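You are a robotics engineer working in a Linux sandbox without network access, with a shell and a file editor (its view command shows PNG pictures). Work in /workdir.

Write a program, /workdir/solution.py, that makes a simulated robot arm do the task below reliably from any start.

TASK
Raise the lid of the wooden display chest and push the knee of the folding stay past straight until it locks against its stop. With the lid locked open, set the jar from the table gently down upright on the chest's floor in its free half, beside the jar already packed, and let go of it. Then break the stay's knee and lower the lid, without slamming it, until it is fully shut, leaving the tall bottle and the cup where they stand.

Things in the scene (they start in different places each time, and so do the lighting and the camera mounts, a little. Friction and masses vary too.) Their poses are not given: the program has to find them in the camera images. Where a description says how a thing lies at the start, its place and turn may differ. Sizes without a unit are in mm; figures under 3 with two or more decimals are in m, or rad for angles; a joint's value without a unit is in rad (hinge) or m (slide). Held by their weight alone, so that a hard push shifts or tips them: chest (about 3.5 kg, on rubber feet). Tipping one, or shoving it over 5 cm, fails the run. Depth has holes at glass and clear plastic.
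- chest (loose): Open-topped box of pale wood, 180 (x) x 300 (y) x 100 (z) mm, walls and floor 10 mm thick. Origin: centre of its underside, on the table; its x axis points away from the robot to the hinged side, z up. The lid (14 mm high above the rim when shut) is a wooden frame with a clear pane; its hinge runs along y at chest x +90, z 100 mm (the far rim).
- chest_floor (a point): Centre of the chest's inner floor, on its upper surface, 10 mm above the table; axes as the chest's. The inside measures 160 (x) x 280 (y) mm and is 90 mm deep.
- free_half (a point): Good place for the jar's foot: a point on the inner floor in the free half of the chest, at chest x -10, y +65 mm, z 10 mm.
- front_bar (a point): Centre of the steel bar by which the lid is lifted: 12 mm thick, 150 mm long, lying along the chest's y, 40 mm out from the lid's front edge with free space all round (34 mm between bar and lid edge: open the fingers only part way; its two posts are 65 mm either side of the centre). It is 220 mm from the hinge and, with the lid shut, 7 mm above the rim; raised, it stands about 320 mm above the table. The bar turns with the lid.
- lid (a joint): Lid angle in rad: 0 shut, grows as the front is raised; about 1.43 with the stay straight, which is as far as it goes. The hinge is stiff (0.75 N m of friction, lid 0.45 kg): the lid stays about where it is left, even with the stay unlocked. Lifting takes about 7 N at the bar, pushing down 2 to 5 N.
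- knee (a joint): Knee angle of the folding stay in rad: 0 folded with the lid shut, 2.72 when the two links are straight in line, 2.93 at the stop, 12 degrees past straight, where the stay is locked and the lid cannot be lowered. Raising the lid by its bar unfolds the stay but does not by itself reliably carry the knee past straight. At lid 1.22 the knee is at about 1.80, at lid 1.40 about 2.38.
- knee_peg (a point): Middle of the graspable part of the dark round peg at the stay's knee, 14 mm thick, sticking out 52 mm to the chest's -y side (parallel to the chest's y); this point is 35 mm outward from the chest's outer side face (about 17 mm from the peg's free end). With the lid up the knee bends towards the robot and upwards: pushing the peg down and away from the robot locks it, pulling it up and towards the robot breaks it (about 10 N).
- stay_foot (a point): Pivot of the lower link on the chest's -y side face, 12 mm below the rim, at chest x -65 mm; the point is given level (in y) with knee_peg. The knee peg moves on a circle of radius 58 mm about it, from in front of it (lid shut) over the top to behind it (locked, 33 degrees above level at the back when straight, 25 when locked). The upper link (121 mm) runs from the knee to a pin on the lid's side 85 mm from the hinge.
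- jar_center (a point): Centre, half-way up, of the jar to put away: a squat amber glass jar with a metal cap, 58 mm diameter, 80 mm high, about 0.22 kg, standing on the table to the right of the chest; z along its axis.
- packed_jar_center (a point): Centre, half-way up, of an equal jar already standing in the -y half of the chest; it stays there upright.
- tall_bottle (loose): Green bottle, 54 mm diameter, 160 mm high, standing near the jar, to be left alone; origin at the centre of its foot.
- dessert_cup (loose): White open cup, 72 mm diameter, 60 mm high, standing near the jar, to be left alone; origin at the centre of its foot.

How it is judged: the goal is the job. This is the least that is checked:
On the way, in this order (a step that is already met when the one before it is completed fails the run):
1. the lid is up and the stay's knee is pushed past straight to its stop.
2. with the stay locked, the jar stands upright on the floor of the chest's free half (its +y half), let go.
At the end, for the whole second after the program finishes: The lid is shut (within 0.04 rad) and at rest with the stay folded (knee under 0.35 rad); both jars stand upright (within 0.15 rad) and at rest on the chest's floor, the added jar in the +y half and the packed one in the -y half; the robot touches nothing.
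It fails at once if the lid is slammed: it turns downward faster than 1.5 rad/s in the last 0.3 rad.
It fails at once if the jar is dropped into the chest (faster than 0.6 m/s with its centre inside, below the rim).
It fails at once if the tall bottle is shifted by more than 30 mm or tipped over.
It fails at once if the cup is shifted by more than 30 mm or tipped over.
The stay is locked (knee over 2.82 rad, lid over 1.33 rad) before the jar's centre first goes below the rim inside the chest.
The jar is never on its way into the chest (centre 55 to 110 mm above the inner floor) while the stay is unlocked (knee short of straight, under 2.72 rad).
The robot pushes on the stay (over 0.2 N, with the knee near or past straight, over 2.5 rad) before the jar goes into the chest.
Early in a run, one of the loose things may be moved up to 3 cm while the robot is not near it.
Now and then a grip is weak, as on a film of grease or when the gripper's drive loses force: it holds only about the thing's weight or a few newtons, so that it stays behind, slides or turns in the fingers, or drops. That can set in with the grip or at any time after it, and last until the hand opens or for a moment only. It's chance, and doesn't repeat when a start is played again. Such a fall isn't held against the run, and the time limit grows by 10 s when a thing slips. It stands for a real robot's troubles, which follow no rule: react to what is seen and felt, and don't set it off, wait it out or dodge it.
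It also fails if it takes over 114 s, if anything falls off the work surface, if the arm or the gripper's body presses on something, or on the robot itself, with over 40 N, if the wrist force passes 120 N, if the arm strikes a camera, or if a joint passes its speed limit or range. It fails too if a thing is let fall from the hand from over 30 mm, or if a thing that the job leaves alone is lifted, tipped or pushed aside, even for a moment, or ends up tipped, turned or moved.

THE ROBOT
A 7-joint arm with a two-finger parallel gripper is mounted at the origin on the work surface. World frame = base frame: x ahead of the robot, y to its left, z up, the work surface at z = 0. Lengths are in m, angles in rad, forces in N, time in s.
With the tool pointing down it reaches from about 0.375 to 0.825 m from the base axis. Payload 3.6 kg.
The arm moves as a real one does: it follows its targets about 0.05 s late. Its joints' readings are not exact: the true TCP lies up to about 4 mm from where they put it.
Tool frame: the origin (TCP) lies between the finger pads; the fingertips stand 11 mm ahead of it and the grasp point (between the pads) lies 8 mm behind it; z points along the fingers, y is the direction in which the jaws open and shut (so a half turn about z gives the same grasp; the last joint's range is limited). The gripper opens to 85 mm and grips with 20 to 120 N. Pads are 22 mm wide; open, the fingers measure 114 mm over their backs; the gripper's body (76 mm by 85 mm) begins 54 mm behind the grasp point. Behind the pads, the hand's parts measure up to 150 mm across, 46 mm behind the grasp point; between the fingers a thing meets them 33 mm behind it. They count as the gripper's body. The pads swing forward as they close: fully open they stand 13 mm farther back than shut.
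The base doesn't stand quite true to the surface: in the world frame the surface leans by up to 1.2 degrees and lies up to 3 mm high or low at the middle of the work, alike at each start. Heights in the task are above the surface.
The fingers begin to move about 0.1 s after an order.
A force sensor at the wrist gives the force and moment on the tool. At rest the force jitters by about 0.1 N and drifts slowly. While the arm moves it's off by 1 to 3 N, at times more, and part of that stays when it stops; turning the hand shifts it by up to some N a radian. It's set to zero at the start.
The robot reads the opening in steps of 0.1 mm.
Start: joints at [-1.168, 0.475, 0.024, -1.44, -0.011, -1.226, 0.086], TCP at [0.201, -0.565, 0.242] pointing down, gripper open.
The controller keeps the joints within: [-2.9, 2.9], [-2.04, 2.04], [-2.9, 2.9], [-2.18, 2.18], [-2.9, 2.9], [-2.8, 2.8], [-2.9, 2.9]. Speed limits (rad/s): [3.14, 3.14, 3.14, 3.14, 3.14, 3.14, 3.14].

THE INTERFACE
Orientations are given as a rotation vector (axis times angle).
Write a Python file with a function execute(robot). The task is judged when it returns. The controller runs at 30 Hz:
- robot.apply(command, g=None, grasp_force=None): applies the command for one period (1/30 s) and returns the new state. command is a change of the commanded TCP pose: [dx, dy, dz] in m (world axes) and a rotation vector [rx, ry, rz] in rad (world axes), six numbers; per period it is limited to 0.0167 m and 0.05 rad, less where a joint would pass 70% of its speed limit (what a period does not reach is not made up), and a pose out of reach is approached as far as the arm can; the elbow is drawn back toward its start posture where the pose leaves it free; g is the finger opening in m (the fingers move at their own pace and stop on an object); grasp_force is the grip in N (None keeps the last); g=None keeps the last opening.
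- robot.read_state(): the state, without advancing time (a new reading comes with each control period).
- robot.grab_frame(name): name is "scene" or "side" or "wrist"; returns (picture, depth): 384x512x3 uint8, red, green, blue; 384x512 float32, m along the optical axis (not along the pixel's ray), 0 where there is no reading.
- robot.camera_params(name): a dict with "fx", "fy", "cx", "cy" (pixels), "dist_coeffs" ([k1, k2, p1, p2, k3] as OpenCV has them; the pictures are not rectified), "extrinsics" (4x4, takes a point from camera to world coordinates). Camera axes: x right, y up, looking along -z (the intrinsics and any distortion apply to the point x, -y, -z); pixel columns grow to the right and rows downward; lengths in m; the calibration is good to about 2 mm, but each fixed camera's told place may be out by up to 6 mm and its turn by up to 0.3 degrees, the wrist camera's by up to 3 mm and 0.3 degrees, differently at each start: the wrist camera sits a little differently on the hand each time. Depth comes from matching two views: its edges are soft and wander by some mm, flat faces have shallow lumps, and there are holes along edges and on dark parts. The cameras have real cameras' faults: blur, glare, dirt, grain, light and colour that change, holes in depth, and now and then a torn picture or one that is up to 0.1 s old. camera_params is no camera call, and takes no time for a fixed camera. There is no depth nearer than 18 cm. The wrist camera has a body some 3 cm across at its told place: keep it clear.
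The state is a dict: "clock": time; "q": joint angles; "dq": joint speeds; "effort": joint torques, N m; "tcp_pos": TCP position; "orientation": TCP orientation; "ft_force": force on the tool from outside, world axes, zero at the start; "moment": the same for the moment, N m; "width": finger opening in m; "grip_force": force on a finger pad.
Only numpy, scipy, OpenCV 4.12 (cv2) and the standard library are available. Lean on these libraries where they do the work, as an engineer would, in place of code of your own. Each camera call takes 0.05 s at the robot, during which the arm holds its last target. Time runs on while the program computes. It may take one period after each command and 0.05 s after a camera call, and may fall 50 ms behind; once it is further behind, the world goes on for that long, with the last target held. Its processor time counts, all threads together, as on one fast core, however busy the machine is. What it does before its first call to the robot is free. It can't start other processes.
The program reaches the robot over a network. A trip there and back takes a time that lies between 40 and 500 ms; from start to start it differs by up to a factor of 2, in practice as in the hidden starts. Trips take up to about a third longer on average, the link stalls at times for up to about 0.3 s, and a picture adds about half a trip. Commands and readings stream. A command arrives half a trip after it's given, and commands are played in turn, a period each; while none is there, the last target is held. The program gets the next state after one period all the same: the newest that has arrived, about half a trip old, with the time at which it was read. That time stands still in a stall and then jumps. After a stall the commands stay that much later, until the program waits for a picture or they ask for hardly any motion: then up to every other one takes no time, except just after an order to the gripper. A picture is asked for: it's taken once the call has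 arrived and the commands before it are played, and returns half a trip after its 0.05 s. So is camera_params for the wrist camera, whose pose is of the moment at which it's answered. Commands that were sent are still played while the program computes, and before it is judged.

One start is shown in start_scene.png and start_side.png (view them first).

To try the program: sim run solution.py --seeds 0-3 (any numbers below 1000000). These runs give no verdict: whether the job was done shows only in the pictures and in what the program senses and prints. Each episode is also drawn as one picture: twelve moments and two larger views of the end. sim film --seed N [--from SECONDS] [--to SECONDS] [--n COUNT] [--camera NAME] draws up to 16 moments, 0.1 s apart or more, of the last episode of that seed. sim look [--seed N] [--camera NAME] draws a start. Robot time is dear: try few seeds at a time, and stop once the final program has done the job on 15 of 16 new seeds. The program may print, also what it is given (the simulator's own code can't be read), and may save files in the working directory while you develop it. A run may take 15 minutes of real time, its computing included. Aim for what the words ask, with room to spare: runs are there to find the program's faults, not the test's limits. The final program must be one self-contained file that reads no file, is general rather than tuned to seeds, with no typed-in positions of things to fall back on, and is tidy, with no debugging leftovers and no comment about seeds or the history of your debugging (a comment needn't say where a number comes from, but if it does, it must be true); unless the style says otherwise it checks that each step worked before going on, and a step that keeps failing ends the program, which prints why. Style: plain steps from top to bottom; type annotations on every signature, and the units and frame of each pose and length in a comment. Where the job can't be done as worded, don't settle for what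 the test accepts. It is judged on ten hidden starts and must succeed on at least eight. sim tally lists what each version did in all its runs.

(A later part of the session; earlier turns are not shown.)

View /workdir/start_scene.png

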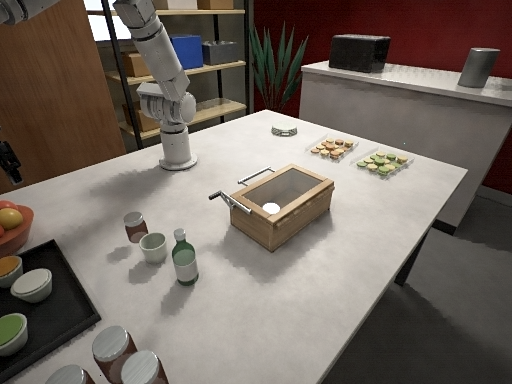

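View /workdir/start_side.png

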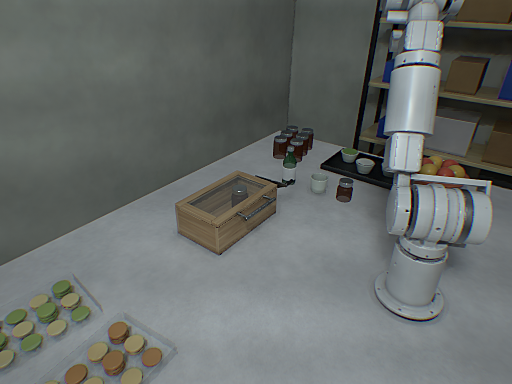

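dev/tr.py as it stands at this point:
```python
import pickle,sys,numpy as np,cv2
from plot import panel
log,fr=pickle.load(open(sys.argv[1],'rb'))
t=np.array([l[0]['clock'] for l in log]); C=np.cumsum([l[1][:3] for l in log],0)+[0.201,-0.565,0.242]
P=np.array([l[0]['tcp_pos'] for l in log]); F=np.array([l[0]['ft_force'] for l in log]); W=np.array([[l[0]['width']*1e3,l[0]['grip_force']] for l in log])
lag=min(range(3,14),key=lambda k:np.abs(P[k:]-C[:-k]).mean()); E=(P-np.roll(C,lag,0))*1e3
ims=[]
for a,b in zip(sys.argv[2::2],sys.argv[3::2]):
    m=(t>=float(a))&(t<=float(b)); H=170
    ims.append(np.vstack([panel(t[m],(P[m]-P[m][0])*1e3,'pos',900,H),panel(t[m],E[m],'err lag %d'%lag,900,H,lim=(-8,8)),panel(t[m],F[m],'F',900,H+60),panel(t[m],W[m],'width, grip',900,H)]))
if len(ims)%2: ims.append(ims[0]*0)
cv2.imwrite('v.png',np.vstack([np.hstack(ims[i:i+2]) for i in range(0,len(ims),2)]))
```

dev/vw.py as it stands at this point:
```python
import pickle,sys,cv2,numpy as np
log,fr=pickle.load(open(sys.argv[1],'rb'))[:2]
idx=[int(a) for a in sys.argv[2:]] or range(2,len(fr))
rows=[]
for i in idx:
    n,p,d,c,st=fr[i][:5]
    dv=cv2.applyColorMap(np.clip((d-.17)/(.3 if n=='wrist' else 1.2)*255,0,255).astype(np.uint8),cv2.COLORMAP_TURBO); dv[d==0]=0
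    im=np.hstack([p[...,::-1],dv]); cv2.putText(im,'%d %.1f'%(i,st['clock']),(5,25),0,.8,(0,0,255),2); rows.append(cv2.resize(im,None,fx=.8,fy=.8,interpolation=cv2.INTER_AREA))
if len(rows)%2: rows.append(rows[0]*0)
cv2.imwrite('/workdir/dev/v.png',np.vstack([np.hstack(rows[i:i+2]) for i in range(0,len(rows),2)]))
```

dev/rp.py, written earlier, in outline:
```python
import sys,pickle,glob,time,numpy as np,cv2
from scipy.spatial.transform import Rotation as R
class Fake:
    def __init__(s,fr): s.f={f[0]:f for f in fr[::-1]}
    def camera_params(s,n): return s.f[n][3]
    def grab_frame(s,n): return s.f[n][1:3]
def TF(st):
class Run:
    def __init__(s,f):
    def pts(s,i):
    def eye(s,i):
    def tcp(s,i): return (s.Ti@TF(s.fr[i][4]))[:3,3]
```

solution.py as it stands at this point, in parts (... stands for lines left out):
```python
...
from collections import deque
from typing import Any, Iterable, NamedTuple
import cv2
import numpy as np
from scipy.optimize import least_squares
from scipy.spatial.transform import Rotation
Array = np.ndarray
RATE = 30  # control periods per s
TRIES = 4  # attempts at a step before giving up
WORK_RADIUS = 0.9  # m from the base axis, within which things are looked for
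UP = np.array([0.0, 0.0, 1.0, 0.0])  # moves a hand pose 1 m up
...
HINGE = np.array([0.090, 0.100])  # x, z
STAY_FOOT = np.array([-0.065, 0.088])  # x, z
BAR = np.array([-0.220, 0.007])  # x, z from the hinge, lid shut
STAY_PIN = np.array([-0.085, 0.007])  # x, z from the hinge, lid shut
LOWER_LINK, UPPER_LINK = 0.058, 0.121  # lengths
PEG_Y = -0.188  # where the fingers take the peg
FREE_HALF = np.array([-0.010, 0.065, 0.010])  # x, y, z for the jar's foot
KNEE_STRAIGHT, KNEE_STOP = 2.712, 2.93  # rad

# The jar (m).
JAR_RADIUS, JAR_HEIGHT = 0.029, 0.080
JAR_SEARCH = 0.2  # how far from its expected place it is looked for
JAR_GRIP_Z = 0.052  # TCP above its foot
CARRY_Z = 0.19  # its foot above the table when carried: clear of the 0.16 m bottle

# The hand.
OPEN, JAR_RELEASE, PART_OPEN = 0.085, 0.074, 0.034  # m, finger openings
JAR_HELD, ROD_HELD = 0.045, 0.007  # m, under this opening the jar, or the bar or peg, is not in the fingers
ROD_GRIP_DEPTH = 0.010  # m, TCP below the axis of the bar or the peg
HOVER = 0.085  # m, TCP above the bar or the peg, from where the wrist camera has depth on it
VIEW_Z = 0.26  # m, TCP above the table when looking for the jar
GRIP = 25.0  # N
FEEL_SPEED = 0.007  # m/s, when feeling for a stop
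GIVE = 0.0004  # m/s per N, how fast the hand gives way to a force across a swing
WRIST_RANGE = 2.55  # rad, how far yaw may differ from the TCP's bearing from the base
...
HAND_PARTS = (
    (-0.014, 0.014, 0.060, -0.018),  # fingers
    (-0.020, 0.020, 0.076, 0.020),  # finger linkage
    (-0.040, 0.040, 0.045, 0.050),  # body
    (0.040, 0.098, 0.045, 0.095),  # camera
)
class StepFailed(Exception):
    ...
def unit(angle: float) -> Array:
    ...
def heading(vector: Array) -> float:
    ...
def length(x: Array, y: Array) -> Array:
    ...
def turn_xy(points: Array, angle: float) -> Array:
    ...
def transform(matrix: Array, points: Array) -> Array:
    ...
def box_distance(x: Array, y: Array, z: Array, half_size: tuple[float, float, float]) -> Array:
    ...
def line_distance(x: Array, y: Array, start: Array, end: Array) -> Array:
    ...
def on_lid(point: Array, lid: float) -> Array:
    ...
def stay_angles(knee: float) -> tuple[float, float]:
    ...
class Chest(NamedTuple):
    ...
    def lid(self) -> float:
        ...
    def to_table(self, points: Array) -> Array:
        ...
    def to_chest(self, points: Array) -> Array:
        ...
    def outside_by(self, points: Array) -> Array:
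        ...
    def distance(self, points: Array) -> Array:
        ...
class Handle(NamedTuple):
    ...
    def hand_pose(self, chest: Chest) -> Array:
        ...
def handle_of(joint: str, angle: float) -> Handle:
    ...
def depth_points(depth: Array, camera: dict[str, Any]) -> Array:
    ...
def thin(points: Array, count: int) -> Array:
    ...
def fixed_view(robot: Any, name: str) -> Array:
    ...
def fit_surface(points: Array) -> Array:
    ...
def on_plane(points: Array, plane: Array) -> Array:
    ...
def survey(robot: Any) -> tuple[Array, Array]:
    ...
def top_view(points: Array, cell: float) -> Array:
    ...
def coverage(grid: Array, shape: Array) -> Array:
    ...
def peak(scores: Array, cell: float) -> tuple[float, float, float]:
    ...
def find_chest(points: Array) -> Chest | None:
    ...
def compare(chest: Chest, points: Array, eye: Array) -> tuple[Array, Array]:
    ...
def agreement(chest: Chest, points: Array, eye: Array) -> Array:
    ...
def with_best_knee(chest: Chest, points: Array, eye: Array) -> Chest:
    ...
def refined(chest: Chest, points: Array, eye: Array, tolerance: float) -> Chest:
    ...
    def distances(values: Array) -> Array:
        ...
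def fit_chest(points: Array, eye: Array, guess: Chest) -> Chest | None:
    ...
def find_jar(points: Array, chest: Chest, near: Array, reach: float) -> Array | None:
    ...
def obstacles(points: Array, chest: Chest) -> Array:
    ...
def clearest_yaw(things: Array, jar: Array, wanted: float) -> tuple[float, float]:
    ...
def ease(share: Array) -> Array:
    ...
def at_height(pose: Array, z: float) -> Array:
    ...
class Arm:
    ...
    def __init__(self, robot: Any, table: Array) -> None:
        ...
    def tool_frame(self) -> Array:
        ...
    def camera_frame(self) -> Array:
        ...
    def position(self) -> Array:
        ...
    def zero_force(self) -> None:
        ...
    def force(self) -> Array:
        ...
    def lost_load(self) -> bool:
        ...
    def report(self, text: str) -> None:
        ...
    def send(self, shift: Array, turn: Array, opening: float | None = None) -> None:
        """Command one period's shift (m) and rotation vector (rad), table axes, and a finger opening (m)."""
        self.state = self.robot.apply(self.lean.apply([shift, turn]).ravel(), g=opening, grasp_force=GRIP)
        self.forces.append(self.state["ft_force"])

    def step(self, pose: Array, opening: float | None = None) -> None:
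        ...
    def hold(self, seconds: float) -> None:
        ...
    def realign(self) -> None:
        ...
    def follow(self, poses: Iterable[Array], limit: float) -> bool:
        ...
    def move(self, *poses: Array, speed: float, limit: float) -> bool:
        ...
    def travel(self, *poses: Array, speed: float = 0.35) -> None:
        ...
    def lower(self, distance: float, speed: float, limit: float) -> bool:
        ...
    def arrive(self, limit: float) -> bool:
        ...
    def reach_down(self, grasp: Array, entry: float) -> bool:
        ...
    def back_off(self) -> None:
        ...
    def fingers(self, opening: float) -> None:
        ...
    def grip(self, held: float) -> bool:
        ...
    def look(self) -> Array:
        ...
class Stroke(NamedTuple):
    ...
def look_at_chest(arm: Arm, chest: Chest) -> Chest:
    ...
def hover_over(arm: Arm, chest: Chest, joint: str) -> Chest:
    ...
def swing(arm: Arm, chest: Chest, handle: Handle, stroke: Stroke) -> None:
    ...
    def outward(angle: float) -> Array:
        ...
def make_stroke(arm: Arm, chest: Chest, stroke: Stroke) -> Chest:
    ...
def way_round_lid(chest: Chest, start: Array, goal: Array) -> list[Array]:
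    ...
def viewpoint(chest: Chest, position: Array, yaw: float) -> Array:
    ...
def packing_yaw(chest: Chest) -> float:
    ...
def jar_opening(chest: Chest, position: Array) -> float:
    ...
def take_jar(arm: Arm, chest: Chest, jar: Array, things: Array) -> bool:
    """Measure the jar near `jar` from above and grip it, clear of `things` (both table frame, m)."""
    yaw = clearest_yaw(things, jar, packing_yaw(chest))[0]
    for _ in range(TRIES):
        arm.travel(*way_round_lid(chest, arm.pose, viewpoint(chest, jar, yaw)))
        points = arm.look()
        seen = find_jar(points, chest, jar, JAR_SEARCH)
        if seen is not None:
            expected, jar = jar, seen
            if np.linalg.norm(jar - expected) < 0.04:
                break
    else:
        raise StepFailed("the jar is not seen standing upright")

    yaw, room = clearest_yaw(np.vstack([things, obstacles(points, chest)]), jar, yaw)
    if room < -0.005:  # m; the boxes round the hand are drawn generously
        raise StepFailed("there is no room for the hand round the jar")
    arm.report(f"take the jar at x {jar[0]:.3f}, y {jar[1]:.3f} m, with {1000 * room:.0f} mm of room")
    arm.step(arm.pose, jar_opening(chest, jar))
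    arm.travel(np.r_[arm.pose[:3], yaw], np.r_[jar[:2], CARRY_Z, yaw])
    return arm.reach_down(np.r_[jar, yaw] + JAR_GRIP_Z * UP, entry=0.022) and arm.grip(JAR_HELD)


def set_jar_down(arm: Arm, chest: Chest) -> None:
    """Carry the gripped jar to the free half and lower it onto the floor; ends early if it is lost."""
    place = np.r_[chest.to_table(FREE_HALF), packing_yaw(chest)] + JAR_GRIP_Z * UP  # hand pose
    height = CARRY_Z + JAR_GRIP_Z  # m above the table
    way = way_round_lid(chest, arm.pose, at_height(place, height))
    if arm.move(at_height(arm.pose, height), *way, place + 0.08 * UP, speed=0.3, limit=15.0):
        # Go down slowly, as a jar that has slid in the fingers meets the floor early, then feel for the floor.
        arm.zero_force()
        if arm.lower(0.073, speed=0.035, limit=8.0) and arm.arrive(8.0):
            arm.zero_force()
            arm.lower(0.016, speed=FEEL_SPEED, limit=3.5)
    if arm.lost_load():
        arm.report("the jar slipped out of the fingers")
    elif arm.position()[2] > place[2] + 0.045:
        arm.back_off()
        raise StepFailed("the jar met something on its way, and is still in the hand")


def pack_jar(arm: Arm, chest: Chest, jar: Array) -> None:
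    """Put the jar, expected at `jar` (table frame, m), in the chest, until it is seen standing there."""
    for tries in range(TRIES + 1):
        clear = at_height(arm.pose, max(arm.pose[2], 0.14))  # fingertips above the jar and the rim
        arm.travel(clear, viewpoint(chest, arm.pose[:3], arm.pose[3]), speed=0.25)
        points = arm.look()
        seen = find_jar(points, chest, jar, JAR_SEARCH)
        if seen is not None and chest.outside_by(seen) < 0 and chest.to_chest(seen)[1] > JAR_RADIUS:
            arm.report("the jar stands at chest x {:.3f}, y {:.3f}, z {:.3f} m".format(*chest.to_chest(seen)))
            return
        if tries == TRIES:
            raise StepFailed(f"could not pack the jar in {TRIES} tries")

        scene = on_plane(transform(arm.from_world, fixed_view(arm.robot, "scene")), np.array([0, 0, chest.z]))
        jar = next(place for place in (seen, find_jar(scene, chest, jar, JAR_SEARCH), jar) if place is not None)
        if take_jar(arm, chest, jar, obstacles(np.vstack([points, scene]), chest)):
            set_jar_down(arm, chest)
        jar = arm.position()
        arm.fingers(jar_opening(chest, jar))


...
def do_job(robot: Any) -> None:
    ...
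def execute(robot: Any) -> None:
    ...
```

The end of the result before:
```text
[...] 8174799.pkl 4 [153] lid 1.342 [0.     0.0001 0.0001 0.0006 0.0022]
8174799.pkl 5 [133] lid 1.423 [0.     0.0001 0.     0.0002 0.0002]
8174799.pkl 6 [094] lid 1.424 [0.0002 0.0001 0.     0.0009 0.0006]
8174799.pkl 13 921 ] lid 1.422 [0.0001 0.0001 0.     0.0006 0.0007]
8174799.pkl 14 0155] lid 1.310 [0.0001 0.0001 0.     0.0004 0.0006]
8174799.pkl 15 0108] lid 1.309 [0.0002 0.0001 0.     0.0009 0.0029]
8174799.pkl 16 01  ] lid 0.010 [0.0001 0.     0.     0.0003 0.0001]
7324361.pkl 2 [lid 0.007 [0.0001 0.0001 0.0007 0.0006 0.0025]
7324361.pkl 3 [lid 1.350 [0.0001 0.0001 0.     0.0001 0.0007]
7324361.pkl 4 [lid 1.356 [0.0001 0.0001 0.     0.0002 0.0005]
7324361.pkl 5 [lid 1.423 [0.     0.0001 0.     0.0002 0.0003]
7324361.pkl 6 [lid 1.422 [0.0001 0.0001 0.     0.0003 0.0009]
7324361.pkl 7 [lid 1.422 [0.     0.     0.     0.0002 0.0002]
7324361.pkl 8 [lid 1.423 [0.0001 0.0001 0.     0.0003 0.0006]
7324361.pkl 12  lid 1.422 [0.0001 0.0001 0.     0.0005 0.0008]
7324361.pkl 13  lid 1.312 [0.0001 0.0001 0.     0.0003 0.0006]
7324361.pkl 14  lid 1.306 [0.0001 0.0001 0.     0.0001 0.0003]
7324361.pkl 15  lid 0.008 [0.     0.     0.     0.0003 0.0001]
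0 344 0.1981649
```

```bash
cd /workdir && python3 - <<'E'
s=open('solution.py').read()
s=s.replace('''        self.state = self.robot.apply(self.lean.apply([shift, turn]).ravel(), g=opening, grasp_force=GRIP)
''','''        grip = None if opening is None else GRIP
        self.state = self.robot.apply(self.lean.apply([shift, turn]).ravel(), g=opening, grasp_force=grip)
''')
s=s.replace('''        jar = arm.position()
''','''        jar = np.r_[arm.position()[:2], chest.z]
''')
s=s.replace('''    if arm.move(at_height(arm.pose, height), *way, place + 0.08 * UP, speed=0.3, limit=15.0):
''','''    carried = arm.move(at_height(arm.pose, height), *way, place + 0.08 * UP, speed=0.3, limit=15.0)
    if carried:
''').replace("    elif arm.position()[2] > place[2] + 0.045:","    elif not carried or arm.position()[2] > place[2] + 0.045:")
open('solution.py','w').write(s)
E
cat > dev/fault.py <<'E'

# ---- development fault injection: really let go of the jar or bar, or report a handle as lost mid-swing
import random as _rd
_ap=_Rec.apply
def _apply(s,c,g=None,grasp_force=None):
    if not hasattr(s,'plan'):
        r=_rd.SystemRandom(); s.plan=PLAN(r); s.n=0; s.want=0.085; s.left=0; s.k=-1; s.fake=False; print('plan',s.plan)
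    st=s.r.read_state()
    if g is not None:
        s.want=g; s.n=0; s.left=0; s.fake=False
        if g==0: s.k+=1
    s.n+=1
    if s.want==0 and s.k in s.plan and s.n==s.plan[s.k][1]:
        kind=s.plan[s.k][0]; print('FAULT',kind,st['clock'],st['tcp_pos'])
        if kind=='fake': s.fake=True
        else: s.left=6 if st['width']>0.045 else 27; g=st['width']+(0.005 if st['width']>0.045 else 0.02)
    elif s.left:
        s.left-=1
        if s.left==0: g=0.0
    out=_ap(s,c,g,grasp_force)
    return dict(out,width=0.0) if s.fake else out
_Rec.apply=_apply
E
cat > dev/gof.sh <<'E'
cd /workdir; (cat solution.py dev/wrap.py; echo "PLAN=lambda r:$2"; cat dev/fault.py) > dev/runf.py; sim run dev/runf.py --seeds $1
E
bash dev/gof.sh 9-11 "{0:('open',r.randint(30,42)),3:('open',r.randint(20,70)),6:('fake',r.randint(45,85))}"
```

```text
seed 9: ran (94.81 s, 0.48 s of it while the program computed)
  peaks (forces smoothed over 0.04 s; joint_speed as a share of its limit): {'wrist_N': 32.2, 'joint_speed': 0.47}
  printed:
    plan {0: ('open', 33), 3: ('open', 61), 6: ('fake', 48)}
    FAULT open 8.0583 [0.44147483 0.09830724 0.10502149]
      9.4 s  raise the lid: the handle is not in the fingers
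     11.6 s  raise the lid: lid at 0.094 rad, knee at 0.08 rad
     22.0 s  raise the lid: lid at 1.358 rad, knee at 2.17 rad
     32.1 s  lock the stay: lid at 1.423 rad, knee at 2.91 rad
     35.9 s  take the jar at x 0.560, y -0.329 m, with 25 mm of room
    FAULT open 40.8333 [ 0.54627612 -0.29052324  0.23923352]
     41.4 s  the jar slipped out of the fingers
     45.9 s  take the jar at x 0.657, y -0.173 m, with 26 mm of room
     62.5 s  the jar stands at chest x -0.012, y 0.062, z 0.007 m
     75.2 s  break the stay: lid at 1.301 rad, knee at 1.99 rad
    FAULT fake 81.3917 [0.56147641 0.11367949 0.29396053]
     81.4 s  shut the lid: the handle is not in the fingers
     83.5 s  shut the lid: lid at 1.008 rad, knee at 1.36 rad
     93.3 s  shut the lid: lid at 0.010 rad, knee at 0.01 rad
    Done: the jar is packed and the lid is shut.
    log /workdir/dev/logs/8848628.pkl t 93.35
seed 10: ran (72.61 s, 0.22 s of it while the program computed)
  peaks (forces smoothed over 0.04 s; joint_speed as a share of its limit): {'wrist_N': 31.4, 'joint_speed': 0.52}
  printed:
    plan {0: ('open', 30), 3: ('open', 27), 6: ('fake', 45)}
    FAULT open 8.3 [0.43617268 0.12619737 0.0980853 ]
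      9.7 s  raise the lid: the handle is not in the fingers
     12.0 s  raise the lid: lid at 0.052 rad, knee at 0.04 rad
     22.8 s  raise the lid: lid at 1.356 rad, knee at 2.16 rad
     32.9 s  lock the stay: lid at 1.423 rad, knee at 2.91 rad
     39.4 s  take the jar at x 0.410, y -0.305 m, with 32 mm of room
    FAULT open 43.325 [ 0.40825515 -0.30467896  0.05226845]
     44.0 s  the jar slipped out of the fingers
     47.9 s  take the jar at x 0.407, y -0.292 m, with 35 mm of room
     52.2 s  the jar slipped out of the fingers
     56.2 s  take the jar at x 0.402, y -0.293 m, with 37 mm of room
     60.5 s  the jar slipped out of the fingers
     64.6 s  take the jar at x 0.399, y -0.292 m, with 40 mm of room
    FAULT fake 69.0583 [ 0.39490204 -0.29132998  0.17062341]
     69.1 s  the jar slipped out of the fingers
    Stopped: could not pack the jar in 4 tries.
    log /workdir/dev/logs/8837656.pkl t 71.125
seed 11: ran (50.6 s, 0.36 s of it while the program computed)
  peaks (forces smoothed over 0.04 s; joint_speed as a share of its limit): {'wrist_N': 26.72, 'joint_speed': 0.52}
  printed:
    plan {0: ('open', 38), 3: ('open', 62), 6: ('fake', 47)}
    FAULT open 7.8667 [0.42423575 0.0368094  0.11637417]
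      9.2 s  raise the lid: the handle is not in the fingers
     11.3 s  raise the lid: lid at 0.161 rad, knee at 0.15 rad
     21.6 s  raise the lid: lid at 1.348 rad, knee at 2.13 rad
     31.6 s  lock the stay: lid at 1.422 rad, knee at 2.92 rad
     36.7 s  take the jar at x 0.384, y -0.291 m, with 27 mm of room
    FAULT open 41.7167 [ 0.40417999 -0.25264419  0.24226619]
     42.4 s  the jar slipped out of the fingers
    Stopped: the jar is not seen standing upright.
    log /workdir/dev/logs/8738088.pkl t 49.175
seed 9 drawn, picture: /workdir/pics/film_27_9.png
seed 10 drawn, picture: /workdir/pics/film_27_10.png
seed 11 drawn, picture: /workdir/pics/film_27_11.png
3 run
```

```bash
cd /workdir/dev && python3 tr.py logs/8837656.pkl 41 45 49.5 53.5 57.5 61.5 66 70; cp v.png v1.png;  python3 vw.py logs/8738088.pkl 11 12 13 14; cd ..; sim film --seed 10 --from 50.8 --to 53 --n 12 --camera wrist; sim film --seed 11 --from 41.6 --to 43.5 --n 12
```

View /workdir/dev/v1.png

View /workdir/dev/v.png

```text
picture: /workdir/pics/part_2_10.png
picture: /workdir/pics/part_3_11.png
```

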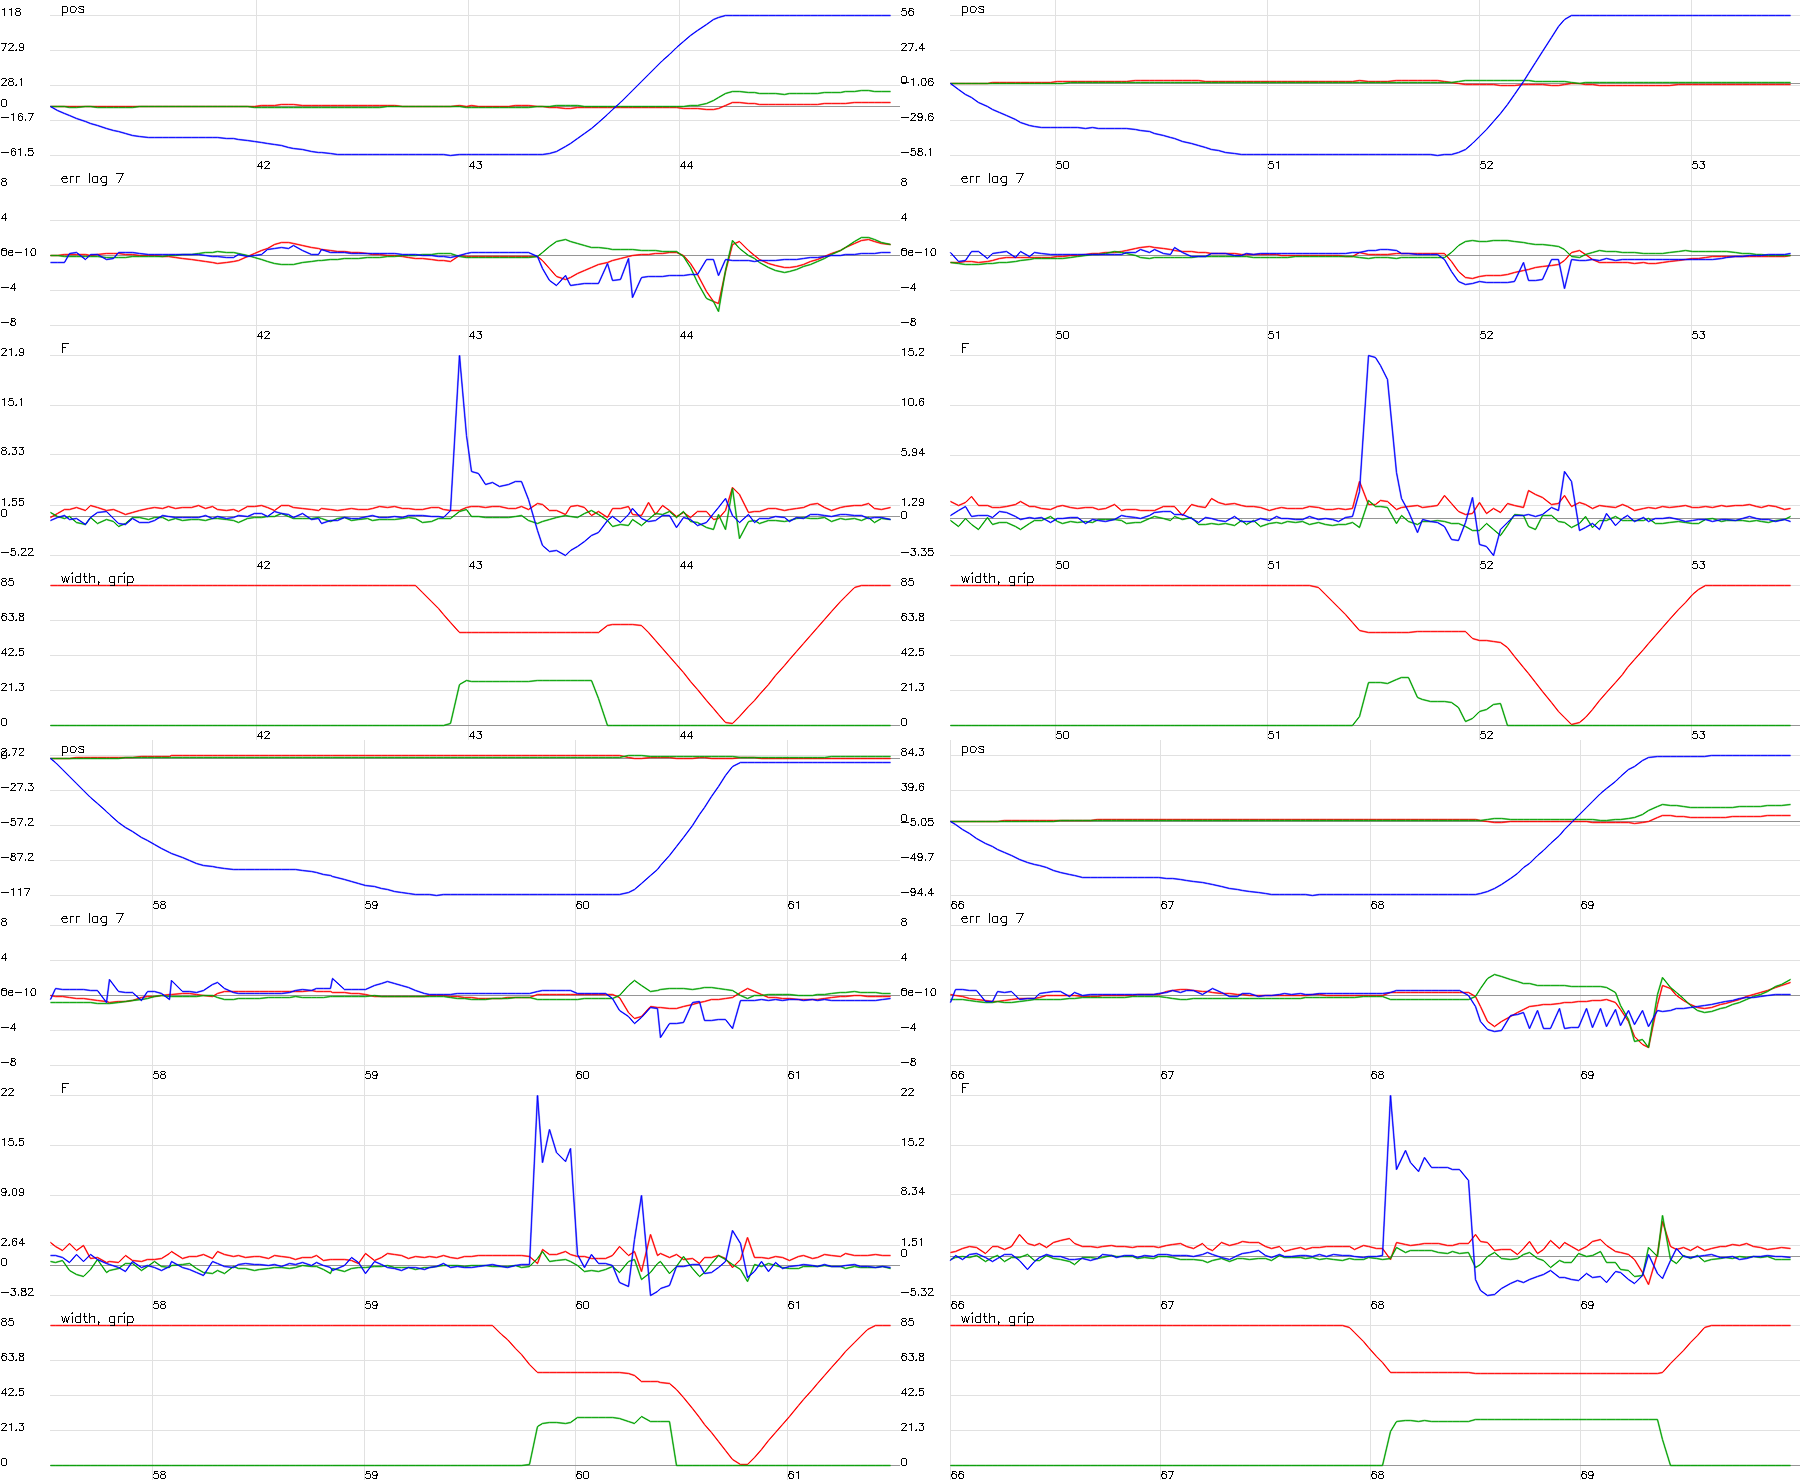

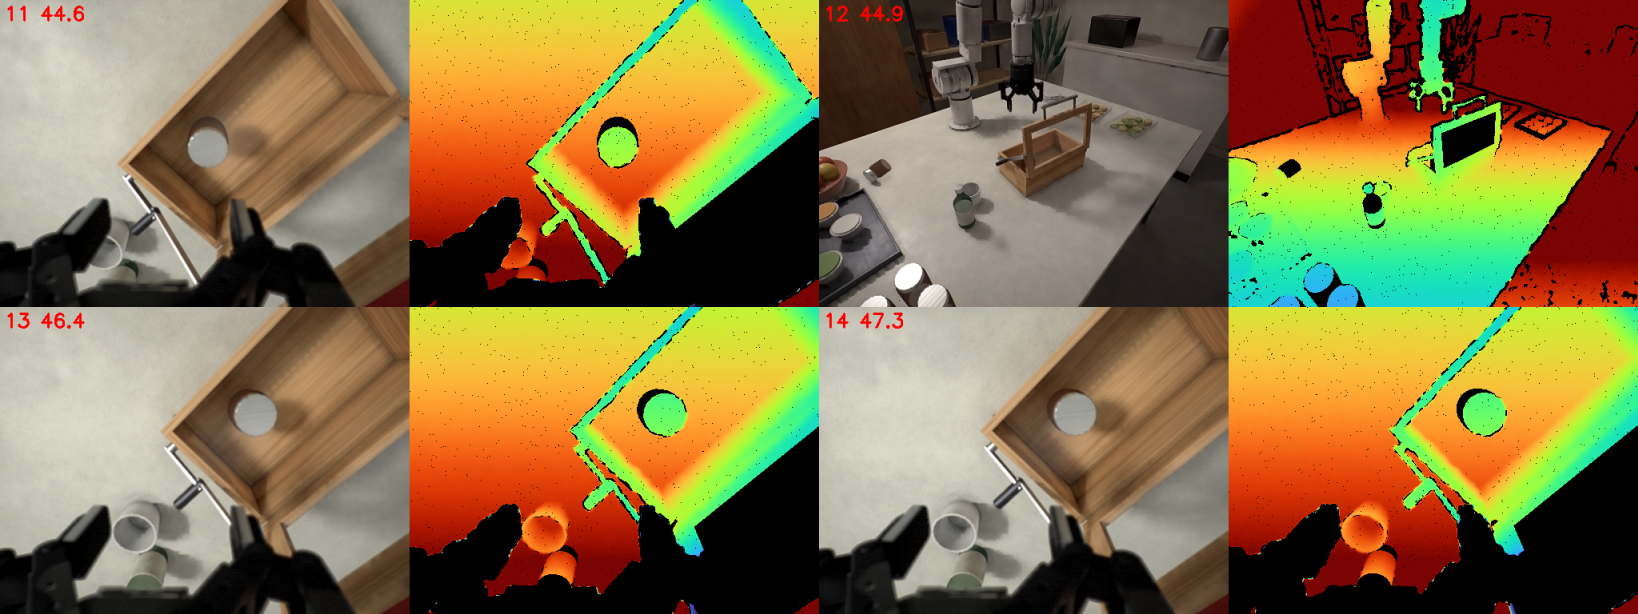

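```bash
cd /workdir && python3 - <<'E'
s=open('solution.py').read()
s=s.replace("TRIES = 4 ","TRIES = 6 ").replace("JAR_SEARCH = 0.2 ","JAR_SEARCH = 0.3 ")
s=s.replace('''    carried = arm.move(at_height(arm.pose, height), *way, place + 0.08 * UP, speed=0.3, limit=15.0)
''','''    # The force limit allows for the closing pads having pressed the jar onto the table.
    carried = arm.move(at_height(arm.pose, height), *way, place + 0.08 * UP, speed=0.3, limit=30.0)
''')
open('solution.py','w').write(s)
E
sim run solution.py --seeds 100-103
```

```text
seed 100: ran (81.53 s, 0.25 s of it while the program computed)
  peaks (forces smoothed over 0.04 s; joint_speed as a share of its limit): {'wrist_N': 31.93, 'joint_speed': 0.48}
  printed:
     14.3 s  raise the lid: lid at 1.345 rad, knee at 2.13 rad
     25.2 s  lock the stay: lid at 1.423 rad, knee at 2.92 rad
     31.9 s  take the jar at x 0.547, y -0.321 m, with 22 mm of room
     36.3 s  the jar slipped out of the fingers
     40.5 s  take the jar at x 0.547, y -0.321 m, with 21 mm of room
     54.1 s  the jar stands at chest x -0.009, y 0.067, z 0.010 m
     67.4 s  break the stay: lid at 1.322 rad, knee at 2.05 rad
     80.0 s  shut the lid: lid at 0.008 rad, knee at 0.01 rad
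    Done: the jar is packed and the lid is shut.
seed 101: ran (70.51 s, 0.11 s of it while the program computed)
  peaks (forces smoothed over 0.04 s; joint_speed as a share of its limit): {'wrist_N': 25.14, 'joint_speed': 0.39}
  printed:
     13.6 s  raise the lid: lid at 1.351 rad, knee at 2.14 rad
     23.6 s  lock the stay: lid at 1.424 rad, knee at 2.91 rad
     27.4 s  take the jar at x 0.497, y -0.348 m, with 5 mm of room
     44.5 s  the jar stands at chest x -0.012, y 0.064, z 0.010 m
     57.1 s  break the stay: lid at 1.318 rad, knee at 2.04 rad
     69.0 s  shut the lid: lid at 0.007 rad, knee at 0.01 rad
    Done: the jar is packed and the lid is shut.
seed 102: ran (70.02 s, 0.25 s of it while the program computed)
  peaks (forces smoothed over 0.04 s; joint_speed as a share of its limit): {'wrist_N': 39.37, 'joint_speed': 0.52}
  printed:
     13.9 s  raise the lid: lid at 1.348 rad, knee at 2.14 rad
     24.2 s  lock the stay: lid at 1.423 rad, knee at 2.91 rad
     30.4 s  take the jar at x 0.446, y -0.395 m, with 25 mm of room
     42.8 s  the jar stands at chest x -0.010, y 0.066, z 0.009 m
     55.7 s  break the stay: lid at 1.313 rad, knee at 2.02 rad
     68.5 s  shut the lid: lid at 0.011 rad, knee at 0.01 rad
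    Done: the jar is packed and the lid is shut.
seed 103: ran (74.06 s, 0.16 s of it while the program computed)
  peaks (forces smoothed over 0.04 s; joint_speed as a share of its limit): {'wrist_N': 30.52, 'joint_speed': 0.53}
  printed:
     14.3 s  raise the lid: lid at 1.345 rad, knee at 2.12 rad
     25.8 s  lock the stay: lid at 1.423 rad, knee at 2.92 rad
     32.1 s  take the jar at x 0.409, y -0.486 m, with 49 mm of room
     46.8 s  the jar stands at chest x -0.008, y 0.065, z 0.010 m
     59.8 s  break the stay: lid at 1.321 rad, knee at 2.05 rad
     72.5 s  shut the lid: lid at 0.011 rad, knee at 0.01 rad
    Done: the jar is packed and the lid is shut.
seed 100 drawn, picture: /workdir/pics/film_31_100.png
seed 101 drawn, picture: /workdir/pics/film_31_101.png
seed 102 drawn, picture: /workdir/pics/film_31_102.png
seed 103 drawn, picture: /workdir/pics/film_31_103.png
4 run
```

```bash
cd /workdir && sim film --seed 101 --from 28.5 --to 34 --n 12; sim film --seed 101 --from 29 --to 33 --n 8 --camera wrist
```

View /workdir/pics/film_31_101.png

```text
picture: /workdir/pics/part_4_101.png
picture: /workdir/pics/part_5_101.png
```

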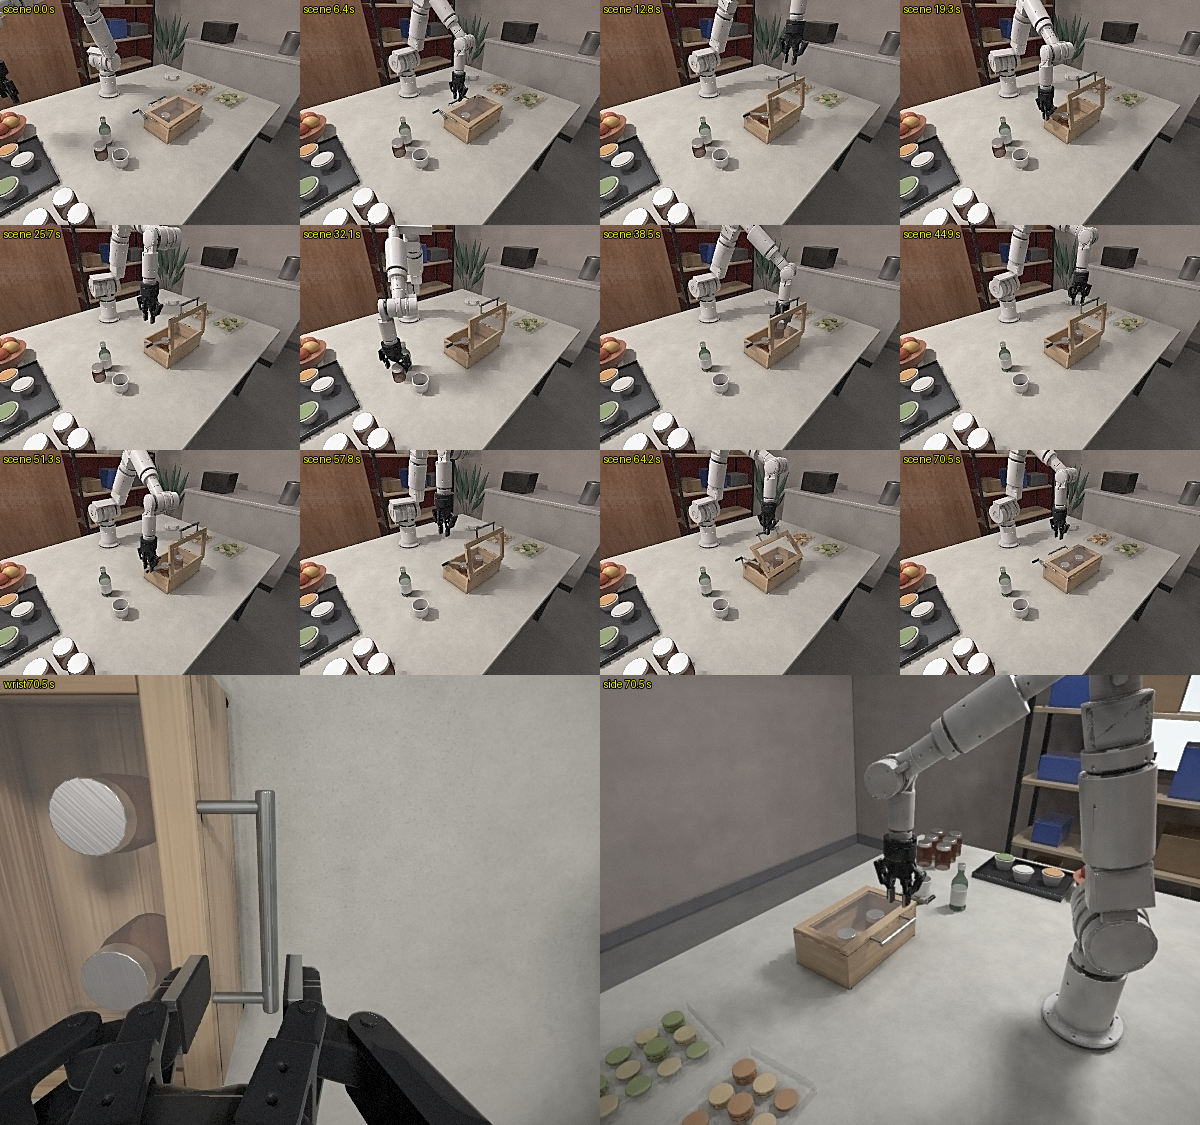

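```bash
cd /workdir && (sed 's/^    arm.step(arm.pose, jar_opening(chest, jar))/    raise StepFailed("probe")/' solution.py; cat dev/wrap.py) > dev/run.py && sim run dev/run.py --seeds 101 | tee dev/out.txt; L=$(grep -o '/workdir/dev/logs/[0-9]*.pkl' dev/out.txt); cd dev; cat > t10.py <<'E'
from rp import *
r=Run(sys.argv[1]); c=r.chest
for i in (2,3,4,5): c=S.fit_chest(r.pts(i),r.eye(i),c)
j0=S.find_jar(r.P,c,c.to_table(np.array([0,-.35,0])),.4)
sc=r.pts(7); sc=sc[(sc[:,0]>.15)&(np.hypot(*sc[:,:2].T)<.9)]; sc=S.on_plane(sc,np.array([0,0,c.z])); P=r.pts(8); j=S.find_jar(P,c,j0,.3); print(j0,j,S.find_jar(sc,c,j0,.3),S.heading((r.Ti@TF(r.fr[8][4]))[:,0]))
ims=[]
for X in (r.pts(6),sc,P):
    O=S.obstacles(X,c); print(S.clearest_yaw(O,j,0)); im=np.zeros((500,500,3),np.uint8); cv2.circle(im,(250,250),43*3//2,(90,)*3)
    for p in O[np.argsort(O[:,2])]:
        d=(p-j)*1500; cv2.circle(im,(int(250-d[1]),int(250-d[0])),3,cv2.applyColorMap(np.uint8([[min(p[2]/.21,1)*255]]),cv2.COLORMAP_TURBO)[0,0].tolist(),-1)
    ims.append(im)
cv2.imwrite('v.png',np.hstack(ims))
E
python3 t10.py $L
```

View /workdir/dev/v.png

```text
seed 101: ran (29.01 s, 0.14 s of it while the program computed)
  peaks (forces smoothed over 0.04 s; joint_speed as a share of its limit): {'wrist_N': 27.74, 'joint_speed': 0.38}
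  printed:
     13.7 s  raise the lid: lid at 1.351 rad, knee at 2.14 rad
     23.7 s  lock the stay: lid at 1.423 rad, knee at 2.92 rad
     27.6 s  take the jar at x 0.497, y -0.348 m, with 6 mm of room
    Stopped: probe.
    log /workdir/dev/logs/9272441.pkl t 27.55
seed 101 drawn, picture: /workdir/pics/film_32_101.png
1 run
[ 0.5298 -0.3564 -0.0023] [ 0.4967 -0.3485 -0.0012] [ 0.5016 -0.3512 -0.0003] -1.0557321333029237
(np.float64(-0.6617492256377977), np.float64(0.02876546931088808))
(np.float64(-1.161749225637798), np.float64(0.008987719672916375))
(np.float64(-0.961749225637798), np.float64(0.006159029617906072))
```

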